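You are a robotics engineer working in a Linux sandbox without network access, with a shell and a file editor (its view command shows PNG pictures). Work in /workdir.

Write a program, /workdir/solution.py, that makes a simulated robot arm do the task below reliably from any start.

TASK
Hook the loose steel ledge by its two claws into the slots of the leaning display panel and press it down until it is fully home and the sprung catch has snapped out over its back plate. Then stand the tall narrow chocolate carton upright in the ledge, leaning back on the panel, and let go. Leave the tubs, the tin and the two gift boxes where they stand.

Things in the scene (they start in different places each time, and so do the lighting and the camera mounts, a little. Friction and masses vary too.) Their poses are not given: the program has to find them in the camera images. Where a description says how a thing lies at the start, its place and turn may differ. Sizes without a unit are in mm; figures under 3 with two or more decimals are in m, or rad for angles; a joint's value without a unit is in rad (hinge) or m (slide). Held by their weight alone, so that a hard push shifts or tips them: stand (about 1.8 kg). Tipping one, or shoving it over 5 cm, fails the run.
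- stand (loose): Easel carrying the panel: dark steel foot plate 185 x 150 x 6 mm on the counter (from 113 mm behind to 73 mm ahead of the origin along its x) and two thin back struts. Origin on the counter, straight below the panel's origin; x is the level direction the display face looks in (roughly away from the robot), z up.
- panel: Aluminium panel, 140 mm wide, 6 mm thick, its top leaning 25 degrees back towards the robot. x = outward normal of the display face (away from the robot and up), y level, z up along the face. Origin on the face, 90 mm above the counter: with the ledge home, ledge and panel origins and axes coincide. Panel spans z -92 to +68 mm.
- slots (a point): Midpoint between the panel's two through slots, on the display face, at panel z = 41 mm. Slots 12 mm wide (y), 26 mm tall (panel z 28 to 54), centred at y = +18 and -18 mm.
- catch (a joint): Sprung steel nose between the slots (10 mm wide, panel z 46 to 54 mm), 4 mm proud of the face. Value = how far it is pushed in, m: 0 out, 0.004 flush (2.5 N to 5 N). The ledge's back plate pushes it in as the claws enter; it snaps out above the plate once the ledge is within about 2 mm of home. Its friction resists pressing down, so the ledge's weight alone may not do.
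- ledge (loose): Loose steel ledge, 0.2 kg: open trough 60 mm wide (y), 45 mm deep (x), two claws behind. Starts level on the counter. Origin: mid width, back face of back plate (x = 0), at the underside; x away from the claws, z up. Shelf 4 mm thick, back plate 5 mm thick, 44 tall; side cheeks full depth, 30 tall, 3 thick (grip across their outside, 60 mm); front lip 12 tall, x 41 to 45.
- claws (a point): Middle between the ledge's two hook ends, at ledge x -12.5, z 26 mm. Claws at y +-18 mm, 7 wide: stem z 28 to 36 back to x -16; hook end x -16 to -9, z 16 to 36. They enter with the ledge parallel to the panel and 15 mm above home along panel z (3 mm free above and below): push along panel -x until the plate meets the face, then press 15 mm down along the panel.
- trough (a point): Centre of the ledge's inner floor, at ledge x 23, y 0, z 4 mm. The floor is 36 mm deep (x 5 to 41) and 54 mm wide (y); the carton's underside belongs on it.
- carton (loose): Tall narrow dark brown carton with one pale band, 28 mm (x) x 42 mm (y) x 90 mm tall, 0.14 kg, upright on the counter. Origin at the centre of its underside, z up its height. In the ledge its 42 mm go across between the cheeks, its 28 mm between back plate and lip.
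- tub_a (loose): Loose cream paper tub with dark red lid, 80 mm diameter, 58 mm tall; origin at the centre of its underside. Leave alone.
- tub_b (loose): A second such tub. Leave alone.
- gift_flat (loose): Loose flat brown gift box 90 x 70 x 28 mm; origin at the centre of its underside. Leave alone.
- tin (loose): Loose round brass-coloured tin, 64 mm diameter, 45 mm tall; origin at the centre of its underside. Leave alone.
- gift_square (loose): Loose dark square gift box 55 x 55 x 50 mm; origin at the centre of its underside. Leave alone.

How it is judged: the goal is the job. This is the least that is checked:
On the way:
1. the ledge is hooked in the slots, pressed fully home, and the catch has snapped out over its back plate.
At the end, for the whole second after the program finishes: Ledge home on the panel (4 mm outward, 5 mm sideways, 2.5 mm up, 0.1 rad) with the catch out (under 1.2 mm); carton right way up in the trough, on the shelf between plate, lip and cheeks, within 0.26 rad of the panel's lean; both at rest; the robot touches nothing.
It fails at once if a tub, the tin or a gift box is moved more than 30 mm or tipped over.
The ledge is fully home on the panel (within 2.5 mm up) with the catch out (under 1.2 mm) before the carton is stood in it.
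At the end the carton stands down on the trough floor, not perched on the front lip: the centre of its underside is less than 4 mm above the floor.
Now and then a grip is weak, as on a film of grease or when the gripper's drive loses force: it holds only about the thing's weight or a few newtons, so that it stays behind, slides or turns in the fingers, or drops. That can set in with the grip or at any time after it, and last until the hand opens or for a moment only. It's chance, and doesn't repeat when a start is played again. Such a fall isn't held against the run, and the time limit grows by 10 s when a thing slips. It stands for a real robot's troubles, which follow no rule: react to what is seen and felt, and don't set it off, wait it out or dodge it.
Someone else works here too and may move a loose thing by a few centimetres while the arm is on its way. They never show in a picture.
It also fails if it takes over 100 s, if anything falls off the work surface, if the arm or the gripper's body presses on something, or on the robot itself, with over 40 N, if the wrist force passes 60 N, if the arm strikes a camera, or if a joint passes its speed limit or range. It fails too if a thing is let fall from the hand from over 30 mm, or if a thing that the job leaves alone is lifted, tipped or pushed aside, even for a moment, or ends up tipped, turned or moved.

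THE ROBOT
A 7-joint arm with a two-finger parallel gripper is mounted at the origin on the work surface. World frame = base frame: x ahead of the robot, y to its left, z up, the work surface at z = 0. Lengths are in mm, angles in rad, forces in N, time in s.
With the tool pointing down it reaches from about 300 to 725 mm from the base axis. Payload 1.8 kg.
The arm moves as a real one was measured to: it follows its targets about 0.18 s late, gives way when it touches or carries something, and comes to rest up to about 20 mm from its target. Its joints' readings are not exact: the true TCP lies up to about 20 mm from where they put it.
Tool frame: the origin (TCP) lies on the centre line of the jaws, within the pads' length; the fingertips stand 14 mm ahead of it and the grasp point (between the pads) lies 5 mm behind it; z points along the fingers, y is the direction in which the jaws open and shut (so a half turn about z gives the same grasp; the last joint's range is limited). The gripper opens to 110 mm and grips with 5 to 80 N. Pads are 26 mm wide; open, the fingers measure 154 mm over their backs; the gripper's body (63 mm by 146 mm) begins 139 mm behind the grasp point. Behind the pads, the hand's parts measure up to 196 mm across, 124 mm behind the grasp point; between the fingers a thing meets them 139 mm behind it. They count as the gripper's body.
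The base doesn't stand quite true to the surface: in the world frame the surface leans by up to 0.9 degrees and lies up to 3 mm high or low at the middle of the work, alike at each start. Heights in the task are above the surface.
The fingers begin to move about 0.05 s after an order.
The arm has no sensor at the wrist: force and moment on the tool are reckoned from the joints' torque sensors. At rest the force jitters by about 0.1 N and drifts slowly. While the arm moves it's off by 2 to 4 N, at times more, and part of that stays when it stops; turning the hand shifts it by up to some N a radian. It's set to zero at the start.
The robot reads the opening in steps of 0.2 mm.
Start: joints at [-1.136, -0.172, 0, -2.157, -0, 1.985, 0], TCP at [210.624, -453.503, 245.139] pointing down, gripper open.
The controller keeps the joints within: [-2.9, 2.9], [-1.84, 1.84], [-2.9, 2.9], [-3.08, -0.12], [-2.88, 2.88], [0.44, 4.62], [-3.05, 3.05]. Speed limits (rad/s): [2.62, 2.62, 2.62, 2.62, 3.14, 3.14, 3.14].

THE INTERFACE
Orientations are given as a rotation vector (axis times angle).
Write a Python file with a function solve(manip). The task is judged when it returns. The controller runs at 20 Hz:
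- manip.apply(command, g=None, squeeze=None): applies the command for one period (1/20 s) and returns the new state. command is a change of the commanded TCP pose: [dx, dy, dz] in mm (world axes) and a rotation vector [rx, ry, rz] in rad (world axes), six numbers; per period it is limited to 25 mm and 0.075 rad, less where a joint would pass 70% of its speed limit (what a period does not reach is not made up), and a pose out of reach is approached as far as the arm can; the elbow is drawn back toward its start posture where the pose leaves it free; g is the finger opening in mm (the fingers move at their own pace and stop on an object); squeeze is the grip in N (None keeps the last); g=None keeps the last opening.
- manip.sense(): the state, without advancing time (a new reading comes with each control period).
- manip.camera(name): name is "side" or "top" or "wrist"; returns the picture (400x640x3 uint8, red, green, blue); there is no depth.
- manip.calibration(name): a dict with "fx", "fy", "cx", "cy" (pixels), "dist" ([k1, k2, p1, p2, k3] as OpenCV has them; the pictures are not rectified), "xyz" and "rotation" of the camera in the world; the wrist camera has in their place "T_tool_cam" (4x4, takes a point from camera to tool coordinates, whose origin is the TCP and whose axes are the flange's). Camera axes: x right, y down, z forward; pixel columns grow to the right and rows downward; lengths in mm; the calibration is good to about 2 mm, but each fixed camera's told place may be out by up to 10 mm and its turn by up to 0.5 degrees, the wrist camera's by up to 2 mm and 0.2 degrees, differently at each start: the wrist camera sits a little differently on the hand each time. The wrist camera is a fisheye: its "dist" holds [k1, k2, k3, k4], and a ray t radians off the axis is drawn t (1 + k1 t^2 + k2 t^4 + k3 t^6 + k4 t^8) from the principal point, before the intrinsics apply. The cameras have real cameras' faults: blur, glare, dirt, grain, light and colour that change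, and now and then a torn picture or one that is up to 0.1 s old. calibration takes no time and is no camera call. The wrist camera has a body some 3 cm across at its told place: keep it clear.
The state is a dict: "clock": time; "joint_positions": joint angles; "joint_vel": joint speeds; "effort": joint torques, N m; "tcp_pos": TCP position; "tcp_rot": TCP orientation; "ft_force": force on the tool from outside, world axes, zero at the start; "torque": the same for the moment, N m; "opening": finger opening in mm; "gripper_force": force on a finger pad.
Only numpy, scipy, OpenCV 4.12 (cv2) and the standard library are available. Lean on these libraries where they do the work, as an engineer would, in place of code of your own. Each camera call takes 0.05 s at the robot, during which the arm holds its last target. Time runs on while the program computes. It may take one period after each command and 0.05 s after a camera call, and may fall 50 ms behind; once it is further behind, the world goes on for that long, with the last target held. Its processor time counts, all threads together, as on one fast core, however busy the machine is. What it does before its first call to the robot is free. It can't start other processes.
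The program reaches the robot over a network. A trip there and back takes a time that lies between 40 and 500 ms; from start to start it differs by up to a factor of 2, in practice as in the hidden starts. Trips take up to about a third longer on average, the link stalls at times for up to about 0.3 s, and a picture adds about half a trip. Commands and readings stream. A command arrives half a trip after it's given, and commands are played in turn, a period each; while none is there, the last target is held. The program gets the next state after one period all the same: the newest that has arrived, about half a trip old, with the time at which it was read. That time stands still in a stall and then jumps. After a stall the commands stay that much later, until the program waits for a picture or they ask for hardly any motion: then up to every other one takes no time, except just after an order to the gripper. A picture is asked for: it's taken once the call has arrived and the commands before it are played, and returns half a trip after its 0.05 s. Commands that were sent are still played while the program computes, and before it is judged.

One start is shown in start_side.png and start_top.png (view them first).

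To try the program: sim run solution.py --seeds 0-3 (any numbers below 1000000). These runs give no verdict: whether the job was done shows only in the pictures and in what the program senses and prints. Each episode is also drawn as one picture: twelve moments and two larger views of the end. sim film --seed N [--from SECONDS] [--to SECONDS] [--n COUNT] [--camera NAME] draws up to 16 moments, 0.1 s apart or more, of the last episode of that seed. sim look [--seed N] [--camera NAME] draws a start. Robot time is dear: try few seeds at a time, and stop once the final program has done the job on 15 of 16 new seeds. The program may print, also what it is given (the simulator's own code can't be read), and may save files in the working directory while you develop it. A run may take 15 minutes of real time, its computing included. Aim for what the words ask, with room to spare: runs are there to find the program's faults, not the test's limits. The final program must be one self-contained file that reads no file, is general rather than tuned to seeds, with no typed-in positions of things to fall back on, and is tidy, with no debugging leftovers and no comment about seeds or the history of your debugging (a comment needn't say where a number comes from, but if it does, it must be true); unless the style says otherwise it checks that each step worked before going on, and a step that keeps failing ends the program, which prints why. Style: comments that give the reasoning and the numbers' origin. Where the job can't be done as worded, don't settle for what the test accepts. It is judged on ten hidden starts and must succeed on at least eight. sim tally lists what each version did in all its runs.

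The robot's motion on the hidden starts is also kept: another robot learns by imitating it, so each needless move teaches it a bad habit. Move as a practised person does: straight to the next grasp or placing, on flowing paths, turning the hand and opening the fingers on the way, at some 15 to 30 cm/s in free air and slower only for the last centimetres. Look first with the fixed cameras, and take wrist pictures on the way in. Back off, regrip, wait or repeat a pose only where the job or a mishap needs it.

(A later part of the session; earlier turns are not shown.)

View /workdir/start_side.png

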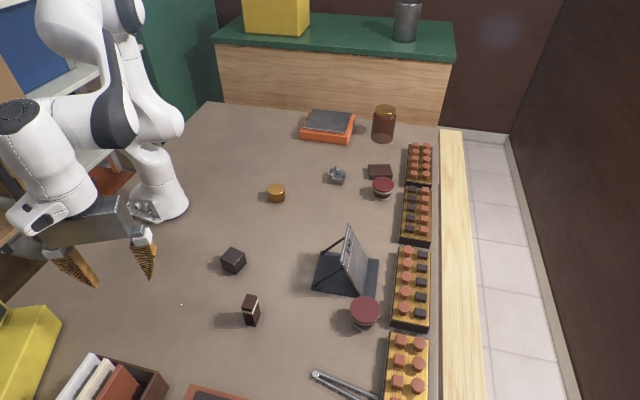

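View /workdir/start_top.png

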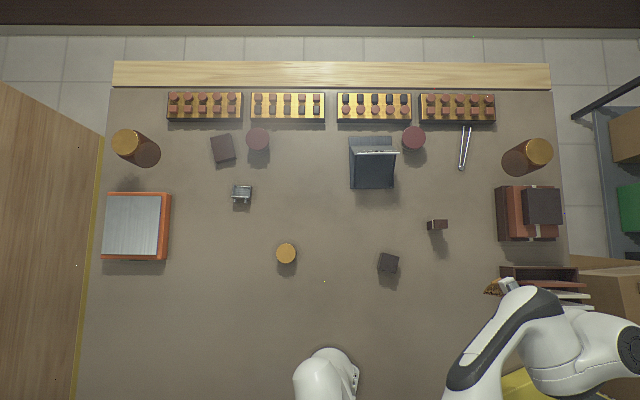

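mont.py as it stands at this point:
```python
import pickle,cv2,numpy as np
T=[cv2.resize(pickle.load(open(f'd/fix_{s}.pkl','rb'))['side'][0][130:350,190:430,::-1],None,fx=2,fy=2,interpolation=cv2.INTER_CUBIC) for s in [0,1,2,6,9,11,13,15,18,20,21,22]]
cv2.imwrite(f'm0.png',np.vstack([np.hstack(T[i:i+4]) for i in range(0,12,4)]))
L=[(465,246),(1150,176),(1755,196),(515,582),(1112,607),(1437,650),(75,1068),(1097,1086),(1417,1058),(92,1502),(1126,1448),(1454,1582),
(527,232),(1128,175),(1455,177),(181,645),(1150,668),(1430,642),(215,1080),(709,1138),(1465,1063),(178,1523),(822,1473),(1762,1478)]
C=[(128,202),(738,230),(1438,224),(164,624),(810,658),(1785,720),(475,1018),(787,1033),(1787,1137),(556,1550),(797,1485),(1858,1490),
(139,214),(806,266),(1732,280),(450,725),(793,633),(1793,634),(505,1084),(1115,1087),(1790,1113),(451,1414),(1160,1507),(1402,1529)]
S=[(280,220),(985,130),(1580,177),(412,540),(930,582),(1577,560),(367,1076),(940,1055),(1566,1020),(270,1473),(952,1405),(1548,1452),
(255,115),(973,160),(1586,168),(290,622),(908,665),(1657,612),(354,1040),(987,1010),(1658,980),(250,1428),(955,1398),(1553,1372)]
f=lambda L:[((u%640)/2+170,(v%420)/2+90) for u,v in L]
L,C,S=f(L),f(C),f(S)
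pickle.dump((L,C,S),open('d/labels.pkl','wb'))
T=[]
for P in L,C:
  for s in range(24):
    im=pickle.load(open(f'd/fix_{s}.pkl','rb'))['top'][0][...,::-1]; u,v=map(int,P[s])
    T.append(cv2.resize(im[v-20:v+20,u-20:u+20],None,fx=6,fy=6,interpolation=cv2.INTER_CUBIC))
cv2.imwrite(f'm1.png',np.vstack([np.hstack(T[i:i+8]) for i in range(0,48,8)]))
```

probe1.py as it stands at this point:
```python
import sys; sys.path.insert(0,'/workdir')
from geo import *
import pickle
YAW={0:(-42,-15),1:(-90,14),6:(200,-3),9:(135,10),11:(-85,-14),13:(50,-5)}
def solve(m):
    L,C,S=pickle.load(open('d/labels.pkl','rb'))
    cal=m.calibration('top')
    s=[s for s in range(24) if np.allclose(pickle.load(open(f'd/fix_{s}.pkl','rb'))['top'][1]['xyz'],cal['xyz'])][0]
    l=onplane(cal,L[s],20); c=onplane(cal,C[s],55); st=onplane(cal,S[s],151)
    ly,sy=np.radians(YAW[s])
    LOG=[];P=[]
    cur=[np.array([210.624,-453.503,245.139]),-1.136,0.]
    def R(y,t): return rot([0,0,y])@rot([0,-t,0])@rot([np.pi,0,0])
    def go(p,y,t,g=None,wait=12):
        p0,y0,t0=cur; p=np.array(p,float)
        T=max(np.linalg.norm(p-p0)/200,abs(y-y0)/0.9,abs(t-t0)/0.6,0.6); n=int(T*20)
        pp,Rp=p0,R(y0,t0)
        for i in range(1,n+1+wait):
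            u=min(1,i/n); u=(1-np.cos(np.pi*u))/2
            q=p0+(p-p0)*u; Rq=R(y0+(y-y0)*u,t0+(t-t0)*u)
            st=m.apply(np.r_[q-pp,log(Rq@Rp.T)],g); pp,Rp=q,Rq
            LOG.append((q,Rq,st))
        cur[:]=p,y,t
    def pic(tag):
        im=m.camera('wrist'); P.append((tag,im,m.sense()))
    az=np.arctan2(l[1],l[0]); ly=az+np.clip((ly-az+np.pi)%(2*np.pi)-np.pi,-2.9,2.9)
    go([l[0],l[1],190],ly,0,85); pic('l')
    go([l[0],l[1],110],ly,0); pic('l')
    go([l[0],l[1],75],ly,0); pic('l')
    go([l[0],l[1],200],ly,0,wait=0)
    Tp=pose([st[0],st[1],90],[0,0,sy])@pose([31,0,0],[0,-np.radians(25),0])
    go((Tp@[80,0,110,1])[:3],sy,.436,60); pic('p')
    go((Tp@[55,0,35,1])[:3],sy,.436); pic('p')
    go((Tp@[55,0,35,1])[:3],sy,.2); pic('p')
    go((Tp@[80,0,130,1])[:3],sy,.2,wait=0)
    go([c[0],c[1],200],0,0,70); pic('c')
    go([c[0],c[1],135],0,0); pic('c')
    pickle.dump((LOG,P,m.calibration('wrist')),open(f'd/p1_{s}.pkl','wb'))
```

```bash
cd /workdir; cat > vis.py <<'E'
import itertools

import cv2
import numpy as np
from scipy.spatial import ConvexHull
from scipy.spatial.transform import Rotation

# ---------------------------------------------------------------- geometry

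inv = np.linalg.inv


def rot(vector):
    return cv2.Rodrigues(np.asarray(vector, float))[0]


def rotvec(matrix):
    return Rotation.from_matrix(matrix[:3, :3]).as_rotvec()


def pose(xyz=(0, 0, 0), turn=(0, 0, 0)):
    T = np.eye(4)
    T[:3, :3], T[:3, 3] = rot(turn), xyz
    return T


def carry(T, points):
    return np.asarray(points, float) @ T[:3, :3].T + T[:3, 3]


def wrap(angle):
    return (angle + np.pi) % (2 * np.pi) - np.pi


def heading(T):
    """Turn about the vertical, read from the y axis, which stays level when a thing leans."""
    return np.arctan2(-T[0, 1], T[1, 1])


# ---------------------------------------------------------------- shapes

def box(x, y, z):
    return np.array(list(itertools.product(x, y, z)), float)


def faces(corners):
    """Outward planes of a convex solid."""
    return np.unique(ConvexHull(corners).equations.round(6), axis=0)


def box_edges(boxes, length):
    """Short strokes (centre, half vector) along the true edges of a union of boxes."""
    low, high = np.array([b.min(0) for b in boxes]), np.array([b.max(0) for b in boxes])
    strokes = {}
    for corners in boxes:
        for a, b in itertools.combinations(corners, 2):
            if np.count_nonzero(b - a) != 1:
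                continue
            axis = int(np.argmax(b - a))
            around = np.insert(0.1 * np.array([[1, 1], [1, -1], [-1, 1], [-1, -1]]), axis, 0, axis=1)
            cuts = np.unique(np.clip(np.r_[low[:, axis], high[:, axis]], a[axis], b[axis]))
            for start, stop in zip(cuts, cuts[1:]):
                count = int(np.ceil((stop - start) / length))
                half = np.eye(3)[axis] * (stop - start) / count / 2
                for i in range(count):
                    centre = a + np.eye(3)[axis] * (start - a[axis]) + (2 * i + 1) * half
                    probe = (centre + around)[:, None]
                    # An edge has material in one or three of the four quadrants around it.
                    if ((probe > low) & (probe < high)).all(2).any(1).sum() % 2:
                        strokes[tuple(centre.round(2))] = (centre, half)
    return np.array(list(strokes.values()))


class Shape:
    """Edges to look for, and the convex solids that may hide them."""

    def __init__(self, parts, centre):
        self.centre = np.array(centre, float)
        self.corners = [carry(T, b) for T, boxes, _ in parts for b in boxes]
        self.solids = [faces(c) for c in self.corners]
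        edges = [(T, box_edges(boxes, length)) for T, boxes, length in parts]
        self.mid = np.vstack([carry(T, e[:, 0]) for T, e in edges])
        self.half = np.vstack([e[:, 1] @ T[:3, :3].T for T, e in edges])

    def moved(self, T, step):
        """T after a step (shift, turn about the centre) in the shape's own axes."""
        return T @ pose(self.centre + step[:3], step[3:]) @ pose(-self.centre)

    def step_to(self, T, other):
        D = inv(T) @ other
        return np.r_[carry(D, self.centre) - self.centre, rotvec(D)]


def hidden(solids, eye, points):
    """Which points the solids hide from the eye; a ray must pass 0.3 mm inside to count."""
    planes = np.vstack(solids)
    first = np.cumsum([0] + [len(s) for s in solids[:-1]])
    start = planes[:, :3] @ eye + planes[:, 3] + 0.3
    rate = (points - eye) @ planes[:, :3].T
    rate[rate == 0] = 1e-9
    cross = -start / rate
    enter = np.maximum.reduceat(np.where(rate < 0, cross, 0), first, axis=1)
    leave = np.minimum.reduceat(np.where(rate > 0, cross, 1), first, axis=1)
    return (enter < leave).any(1)


SAME = np.eye(4)
LEAN = np.radians(25)
PANEL = pose((0, 0, 90), (0, -LEAN, 0))          # panel in the stand's frame

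LEDGE_BOXES = [box((0, 45), (-30, 30), (0, 4)), box((0, 5), (-30, 30), (0, 44)),
               box((41, 45), (-30, 30), (0, 12)),
               box((0, 45), (-30, -27), (0, 30)), box((0, 45), (27, 30), (0, 30))]
LEDGE_BOXES += [box(x, (y - 3.5, y + 3.5), z) for y in (-18, 18)
                for x, z in (((-16, 0), (28, 36)), ((-16, -9), (16, 36)))]
PANEL_BOXES = [box((-6, 0), (-70, 70), (-92, 28)), box((-6, 0), (-70, 70), (54, 68))]
PANEL_BOXES += [box((-6, 0), y, (28, 54)) for y in ((-70, -24), (-12, 12), (24, 70))]
CATCH_BOX = box((0, 4), (-5, 5), (46, 54))
FOOT = (SAME, [box((-113, 73), (-75, 75), (0, 6))], 16)

LEDGE = Shape([(SAME, LEDGE_BOXES, 10)], (22.5, 0, 18))
STAND = Shape([FOOT, (PANEL, PANEL_BOXES + [CATCH_BOX], 13)], carry(PANEL, (0, 0, 30)))
CARTON = Shape([(SAME, [box((-14, 14), (-21, 21), (0, 90))], 10)], (0, 0, 60))


def fingers(opening):
    """Outline of the fingers and their mounts in the tool frame, matched to wrist pictures."""
    solids = []
    for side in (-1, 1):
        def slab(x, y, z):
            return box(x, side * (opening / 2 + np.array(y)), z)
        solids.append(np.vstack([slab((-12, 12), (-0.5, 3), (15,)), slab((-15, 15), (-0.5, 24), (-42,)),
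                                 slab((-15, 15), (-0.5, 36), (-85,))]))
        solids.append(slab((-17, 24), (-0.5, 47), (-135, -80)))
    return solids


# ---------------------------------------------------------------- pictures

class View:
    """One picture, the camera that took it, and what stood in front of the lens."""

    def __init__(self, image, cal, tool=None, opening=None):
        self.image, self.cal, self.tool = image, cal, tool
        self.fisheye = tool is not None
        self.T = tool @ cal["T_tool_cam"] if self.fisheye else pose(cal["xyz"], cal["rotation"])
        self.eye, self.to_camera = self.T[:3, 3], inv(self.T)
        self.blockers = [faces(carry(tool, c)) for c in fingers(opening)] if self.fisheye else []
        # Brightness and two colour differences: steel and counter can be equally bright.
        mix = np.array([[0.3, 0.5, 0.2], [0.9, 0, -0.9], [-0.5, 1, -0.5]], np.float32)
        self.tones = cv2.transform(image.astype(np.float32), mix)
        self.smooth = cv2.GaussianBlur(self.tones, (0, 0), 0.8 if self.fisheye else 0.6)
        self.grain = float(np.median(np.linalg.norm(self.smooth[::8, 1::8] - self.smooth[::8, 2::8], axis=2)))
        self.maps = None

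    def project(self, points):
        x, y, z = np.moveaxis(carry(self.to_camera, points), -1, 0)
        cal, k = self.cal, self.cal["dist"]
        if self.fisheye:
            r = np.hypot(x, y) + 1e-9
            t = np.arctan2(r, z)
            scale = t * np.polyval([k[3], k[2], k[1], k[0], 1], t * t) / r
            x, y = x * scale, y * scale
        else:
            x, y = x / z, y / z
            r2 = x * x + y * y
            scale = np.polyval([k[4], k[1], k[0], 1], r2)
            x, y = (x * scale + 2 * k[2] * x * y + k[3] * (r2 + 2 * x * x),
                    y * scale + 2 * k[3] * x * y + k[2] * (r2 + 2 * y * y))
        return np.stack([cal["fx"] * x + cal["cx"], cal["fy"] * y + cal["cy"]], -1)

    def solids_of(self, shape, T):
        return [np.c_[s[:, :3] @ T[:3, :3].T, s[:, 3] - s[:, :3] @ T[:3, :3].T @ T[:3, 3]] for s in shape.solids]

    def strokes(self, shape, T, others=()):
        """The shape's visible strokes: indices, pixels, unit normals and half vectors in pixels."""
        mid, half = carry(T, shape.mid), shape.half @ T[:3, :3].T
        solids = self.blockers + [s for item in [(shape, T), *others] for s in self.solids_of(*item)]
        ends = np.vstack([mid - 0.6 * half, mid + 0.6 * half])
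        seen = ~hidden(solids, self.eye, ends).reshape(2, -1).any(0)
        uv = self.project(mid)
        along = self.project(mid + half) - uv
        size = np.linalg.norm(along, axis=1)
        seen &= (uv > 3).all(1) & (uv < (636, 393)).all(1) & (size > (1.5 if self.fisheye else 0.3))
        i = np.flatnonzero(seen)
        return i, uv[i], along[i, ::-1] * (-1, 1) / size[i, None], along[i]

    def edge_maps(self):
        """For 8 directions, how clearly an edge runs through each pixel, whatever the local contrast."""
        if self.maps is None:
            tones = cv2.pyrDown(self.tones) if self.fisheye else self.smooth
            gx, gy = cv2.Sobel(tones, -1, 1, 0, scale=1 / 8), cv2.Sobel(tones, -1, 0, 1, scale=1 / 8)
            xx, xy, yy = (cv2.GaussianBlur(cv2.transform(a, np.ones((1, 3))), (0, 0), 0.8)
                          for a in (gx * gx, gx * gy, gy * gy))
            level = np.sqrt(cv2.blur(xx + yy, (7, 7)).clip(0)) + 1.5 + self.grain
            a, b = xx - yy, 2 * xy
            size = cv2.magnitude(a, b) + 1e-6
            clear = np.sqrt(size) / level
            a, b = a / size, b / size
            self.maps = np.array([clear * np.maximum(a * np.float32(np.cos(t)) + b * np.float32(np.sin(t)), 0) ** 3
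                                  for t in np.arange(8) * np.pi / 4])
        return self.maps


def pick(plane, uv):
    """Bilinear samples of an image at an (a, b, 2) array of pixels."""
    return cv2.remap(plane, uv.astype(np.float32), None, cv2.INTER_LINEAR, borderMode=cv2.BORDER_REPLICATE)


def shifted_pixels(view, points, shifts):
    """Pixels of the points for each small shift of them all, to first order."""
    uv = view.project(points)
    slope = np.array([view.project(points + d) - view.project(points - d) for d in 10 * np.eye(3)]) / 20
    return (shifts.astype(np.float32) @ slope.reshape(3, -1).astype(np.float32)).reshape(len(shifts), -1, 2) \
        + uv.astype(np.float32)


def edge_score(view, shape, T, shifts, others=()):
    """Mean edge clearness along the shape's outline, for each shift of T."""
    i, _, normal, along = view.strokes(shape, T, others)
    if len(i) < 6:
        return np.zeros(len(shifts))
    maps = view.edge_maps()
    count, height, width = maps.shape
    uv = shifted_pixels(view, carry(T, shape.mid[i]), shifts) * np.float32(width / 640)
    layer = np.round(np.arctan2(normal[:, 1], normal[:, 0]) / np.pi * count) % count
    uv[..., 1] = uv[..., 1].clip(0, height - 1) + (layer * height).astype(np.float32)
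    weight = np.linalg.norm(along, axis=1)
    return pick(maps.reshape(-1, width), uv) @ (weight / weight.sum())


def grid(reach, step):
    line = np.arange(-reach, reach + 1e-6, step)
    return box(line, line, (0,))


def turned(shape, T, angle):
    """T turned about the vertical through the shape's centre."""
    centre = carry(T, shape.centre)
    return pose(centre, (0, 0, angle)) @ pose(-centre) @ T


def sweep(view, shape, starts, shifts, keep, others=()):
    """The best few distinct poses among all starts and shifts."""
    scores = np.array([edge_score(view, shape, T, shifts, others) for T in starts])
    found = []
    for _ in range(keep):
        a, b = np.unravel_index(scores.argmax(), scores.shape)
        found.append(pose(shifts[b]) @ starts[a])
        alike = [np.trace(T[:3, :3].T @ starts[a][:3, :3]) > 2.95 for T in starts]
        scores[np.ix_(alike, np.linalg.norm(shifts - shifts[b], axis=1) < 5)] = -1
    return found


def refine(view, shape, T, expected, spread, others=(), blurs=(3.0, 1.5, 1.0)):
    """Fit T to the picture's edges. `expected` and `spread` (six standard deviations) are the prior.

    Returns the pose and its quality: the share of the visible outline that lies on a clear edge.
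    """
    stiff = np.diag(1 / np.square(spread))
    offsets = np.arange(-11.0, 12.0)
    quality = 0.0
    for blur in blurs:
        i, uv, normal, along = view.strokes(shape, T, others)
        if len(i) < 6:
            return T, 0.0
        # Colour across each stroke, averaged along it; its steepest places are the candidate edges.
        spots = (uv[:, None, None] + np.linspace(-0.75, 0.75, 6)[:, None, None] * along[:, None, None]
                 + offsets[:, None] * normal[:, None, None])
        profile = pick(view.smooth, spots.reshape(len(i), -1, 2)).reshape(len(i), 6, -1, 3).mean(1)
        steep = np.linalg.norm(np.diff(profile, axis=1), axis=2)
        left, here, right = steep[:, :-2], steep[:, 1:-1], steep[:, 2:]
        peak = (here > left) & (here >= right)
        where = offsets[1:-2] + 0.5 + peak * 0.5 * (left - right) / np.minimum(left - 2 * here + right, -1e-6)
        floor = 1.0 + 0.8 * view.grain + 0.15 * steep.max(1, keepdims=True)
        clear = peak * here ** 2 / (here ** 2 + floor ** 2)
        weight = np.sqrt(np.minimum(np.linalg.norm(along, axis=1) / 8, 1))

        points = shape.mid[i]
        arms = np.cross(np.eye(3)[:, None], points - shape.centre)
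        nudges = np.concatenate([np.broadcast_to(np.eye(3)[:, None], arms.shape), arms]) * 0.01
        J = ((view.project(carry(T, points + nudges)) - uv) * normal).sum(2).T / 0.01
        prior, step = shape.step_to(T, expected), np.zeros(6)
        for _ in range(6):
            vote = clear ** 2 * np.exp(-0.5 * ((where - (J @ step)[:, None]) / blur) ** 2)
            total = vote.sum(1)
            trust = weight * total / (total + 0.15)
            target = (vote * where).sum(1) / (total + 1e-9)
            step = np.linalg.solve(J.T * trust @ J + stiff, J.T @ (trust * target) + stiff @ prior)
        T = shape.moved(T, step)
        match = (clear * np.exp(-0.5 * ((where - (J @ step)[:, None]) / 1.2) ** 2)).max(1)
        quality = float(match @ weight / weight.sum())
    return T, quality


def best_fit(view, shape, starts, spread, others=()):
    return max((refine(view, shape, T, T, spread, others) for T in starts), key=lambda fit: fit[1])
E
cat > draw.py <<'E'
import cv2,numpy as np
def overlay(view,items,z=3,crop=None,pad=110,txt=''):
    im=view.image[...,::-1].astype(np.float32); im=np.clip(im*min(2,235/np.percentile(im,99)),0,255).astype(np.uint8)
    im=cv2.resize(im,None,fx=z,fy=z,interpolation=cv2.INTER_CUBIC); U=[]
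    for k,(sh,T) in enumerate(items):
        i,uv,n,al=view.strokes(sh,T,[it for j,it in enumerate(items) if j!=k]); U.append(uv)
        for p,a in zip(uv,al):
            f=lambda q:tuple((((q+.5)*z-.5)*16).astype(int))
            cv2.line(im,f(p-a*.5),f(p+a*.5),[(0,255,0),(0,0,255),(255,0,0)][k%3],1,cv2.LINE_AA,4)
    if crop is None:
        c=U[0].mean(0) if len(U[0]) else np.array([320,200]); c=np.clip(c,pad,(640-pad,400-pad)).astype(int); crop=(c[0]-pad,c[1]-pad,c[0]+pad,c[1]+pad)
    im=im[crop[1]*z:crop[3]*z,crop[0]*z:crop[2]*z].copy()
    cv2.putText(im,txt,(4,16),0,.5,(0,0,0),3);cv2.putText(im,txt,(4,16),0,.5,(0,255,255),1)
    return im
def mont(T,n,f):
    T=list(T)+[T[0]*0]*(-len(T)%n)
    cv2.imwrite(f,np.vstack([np.hstack(T[i:i+n]) for i in range(0,len(T),n)]))
E
cat > t1.py <<'E'
from vis import *; from draw import *; import pickle,time,geo
np.set_printoptions(precision=1,suppress=True,linewidth=200)
L,C,S=pickle.load(open('d/labels.pkl','rb'))
YAW={0:(-42,-15),1:(-90,14),6:(200,-3),11:(-85,-14)}
O={'l':[],'p':[],'c':[]}
for s in YAW:
    LOG,P,cal=pickle.load(open(f'd/p1_{s}.pkl','rb')); tc=pickle.load(open(f'd/fix_{s}.pkl','rb'))['top'][1]
    l=geo.onplane(tc,L[s],20); c=geo.onplane(tc,C[s],55); st=geo.onplane(tc,S[s],151); ly,sy=np.radians(YAW[s])
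    G={'l':(LEDGE,pose([l[0],l[1],0],[0,0,ly])@pose([-20,0,0]),np.arange(-.4,.41,.1)),'p':(STAND,pose([st[0],st[1],0],[0,0,sy])@pose([31,0,0]),np.arange(-.2,.21,.05)),'c':(CARTON,pose([c[0],c[1],0]),np.arange(0,3.14,.13))}
    for tag,im,x in P:
        t=time.time()
        v=View(im,cal,pose(x['tcp_pos'],x['tcp_rot']),x['opening']); sh,T0,ys=G[tag]
        c=sweep(v,sh,[turned(sh,T0,a) for a in ys],grid(48,2),4); t1=time.time()
        T,q=best_fit(v,sh,c,[20,20,10,.015,.015,.2])
        print(s,tag,carry(T,sh.centre)-[0,0,sh.centre[2]],np.degrees([T[2,0],T[2,1],heading(T)]),'%.2f'%q,'%.3f %.3f'%(t1-t,time.time()-t1),'%.2f'%v.grain)
        O[tag].append(overlay(v,[(sh,T)],z=2 if tag=='p' else 3,pad=150 if tag=='p' else 80,txt='%d %.2f'%(s,q)))
mont(O['l']+O['c'],4,'m0.png'); mont(O['p'],3,'m1.png')
E
python3 t1.py
```

View /workdir/m0.png

View /workdir/m1.png

```text
0 l [ 488.2 -264.2    9.5] [ -0.   -0.  -48.4] 0.72 0.057 0.022 0.24
0 l [ 487.9 -261.7    7.2] [ -0.5  -0.  -48.2] 0.69 0.038 0.021 0.27
0 l [ 487.7 -260.2    6.2] [ -0.9   0.2 -48.4] 0.61 0.040 0.021 0.28
0 p [533.2  54.7   7.8] [  2.    0.1 -16.1] 0.79 0.038 0.022 0.40
0 p [531.8  57.    9.5] [  1.5   0.4 -16.1] 0.81 0.036 0.021 0.36
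0 p [533.7  53.4   9.7] [  1.7   0.4 -16.3] 0.71 0.042 0.030 0.35
0 c [568.5 297.3  16.2] [  0.3  -0.2 102.4] 0.80 0.061 0.018 0.44
0 c [562.9 298.1   6.9] [  0.1  -0.2 102.8] 0.81 0.061 0.012 0.40
1 l [ 607.1 -351.4    9.2] [  0.5   0.1 -86.9] 0.85 0.033 0.020 0.44
1 l [ 607.4 -348.2    9.2] [  0.2  -0.1 -86.6] 0.77 0.036 0.019 0.41
1 l [ 607.4 -347.3   10. ] [ -0.2  -0.  -86.6] 0.65 0.038 0.023 0.41
1 p [682.  -54.1  10.8] [ 1.4 -1.2 15.3] 0.74 0.035 0.022 0.64
1 p [684.8 -50.1  10.2] [-0.1 -1.1 15.3] 0.53 0.036 0.021 0.60
1 p [682.3 -52.7  12.2] [ 1.8 -1.  15.3] 0.71 0.038 0.022 0.55
1 c [535.  365.   18.2] [ 0.3 -0.6 75.1] 0.86 0.042 0.011 0.38
1 c [531.1 365.8  10.1] [ 0.6 -1.8 75.2] 0.81 0.047 0.012 0.38
6 l [533.4 400.   11.5] [  -1.2    0.2 -159.1] 0.78 0.036 0.026 0.91
6 l [530.2 401.1  12.4] [  -1.     0.2 -158.9] 0.78 0.048 0.028 0.93
6 l [528.7 402.   13. ] [  -1.5    0.1 -158.8] 0.76 0.054 0.031 0.92
6 p [516.5 -87.9   5.4] [ 1.9 -0.4 -4.4] 0.81 0.053 0.031 1.12
6 p [516.5 -85.3   9.6] [ 1.4 -0.5 -4. ] 0.82 0.045 0.028 1.05
6 p [516.7 -87.5   7.9] [ 1.9 -0.5 -4.1] 0.73 0.051 0.029 1.02
6 c [ 608.6 -277.2   12. ] [-0.5  0.  -3.6] 0.62 0.056 0.017 1.07
6 c [ 606.6 -276.1    7.1] [ 0.6 -0.8 -4. ] 0.74 0.059 0.012 1.07
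11 l [375.8 259.    7.7] [ -0.6   0.4 -79.8] 0.79 0.039 0.026 0.51
11 l [374.6 261.2   8.4] [ -0.    0.3 -80. ] 0.69 0.051 0.029 0.50
11 l [373.8 261.8   9. ] [  0.1   0.2 -79.6] 0.74 0.047 0.029 0.52
11 p [580.4  95.7   7.7] [  1.8   0.3 -15.9] 0.82 0.046 0.028 0.54
11 p [578.7  97.8   9.8] [  1.4   0.5 -15.8] 0.79 0.043 0.027 0.52
11 p [580.1  94.7   9.5] [  2.1  -0.3 -15.2] 0.75 0.055 0.034 0.50
11 c [ 501.4 -428.9   -4.6] [-0.1  0.6 47.4] 0.78 0.059 0.016 0.48
11 c [ 503.9 -428.     1.4] [-0.3 -1.8 47.7] 0.79 0.063 0.019 0.51
```

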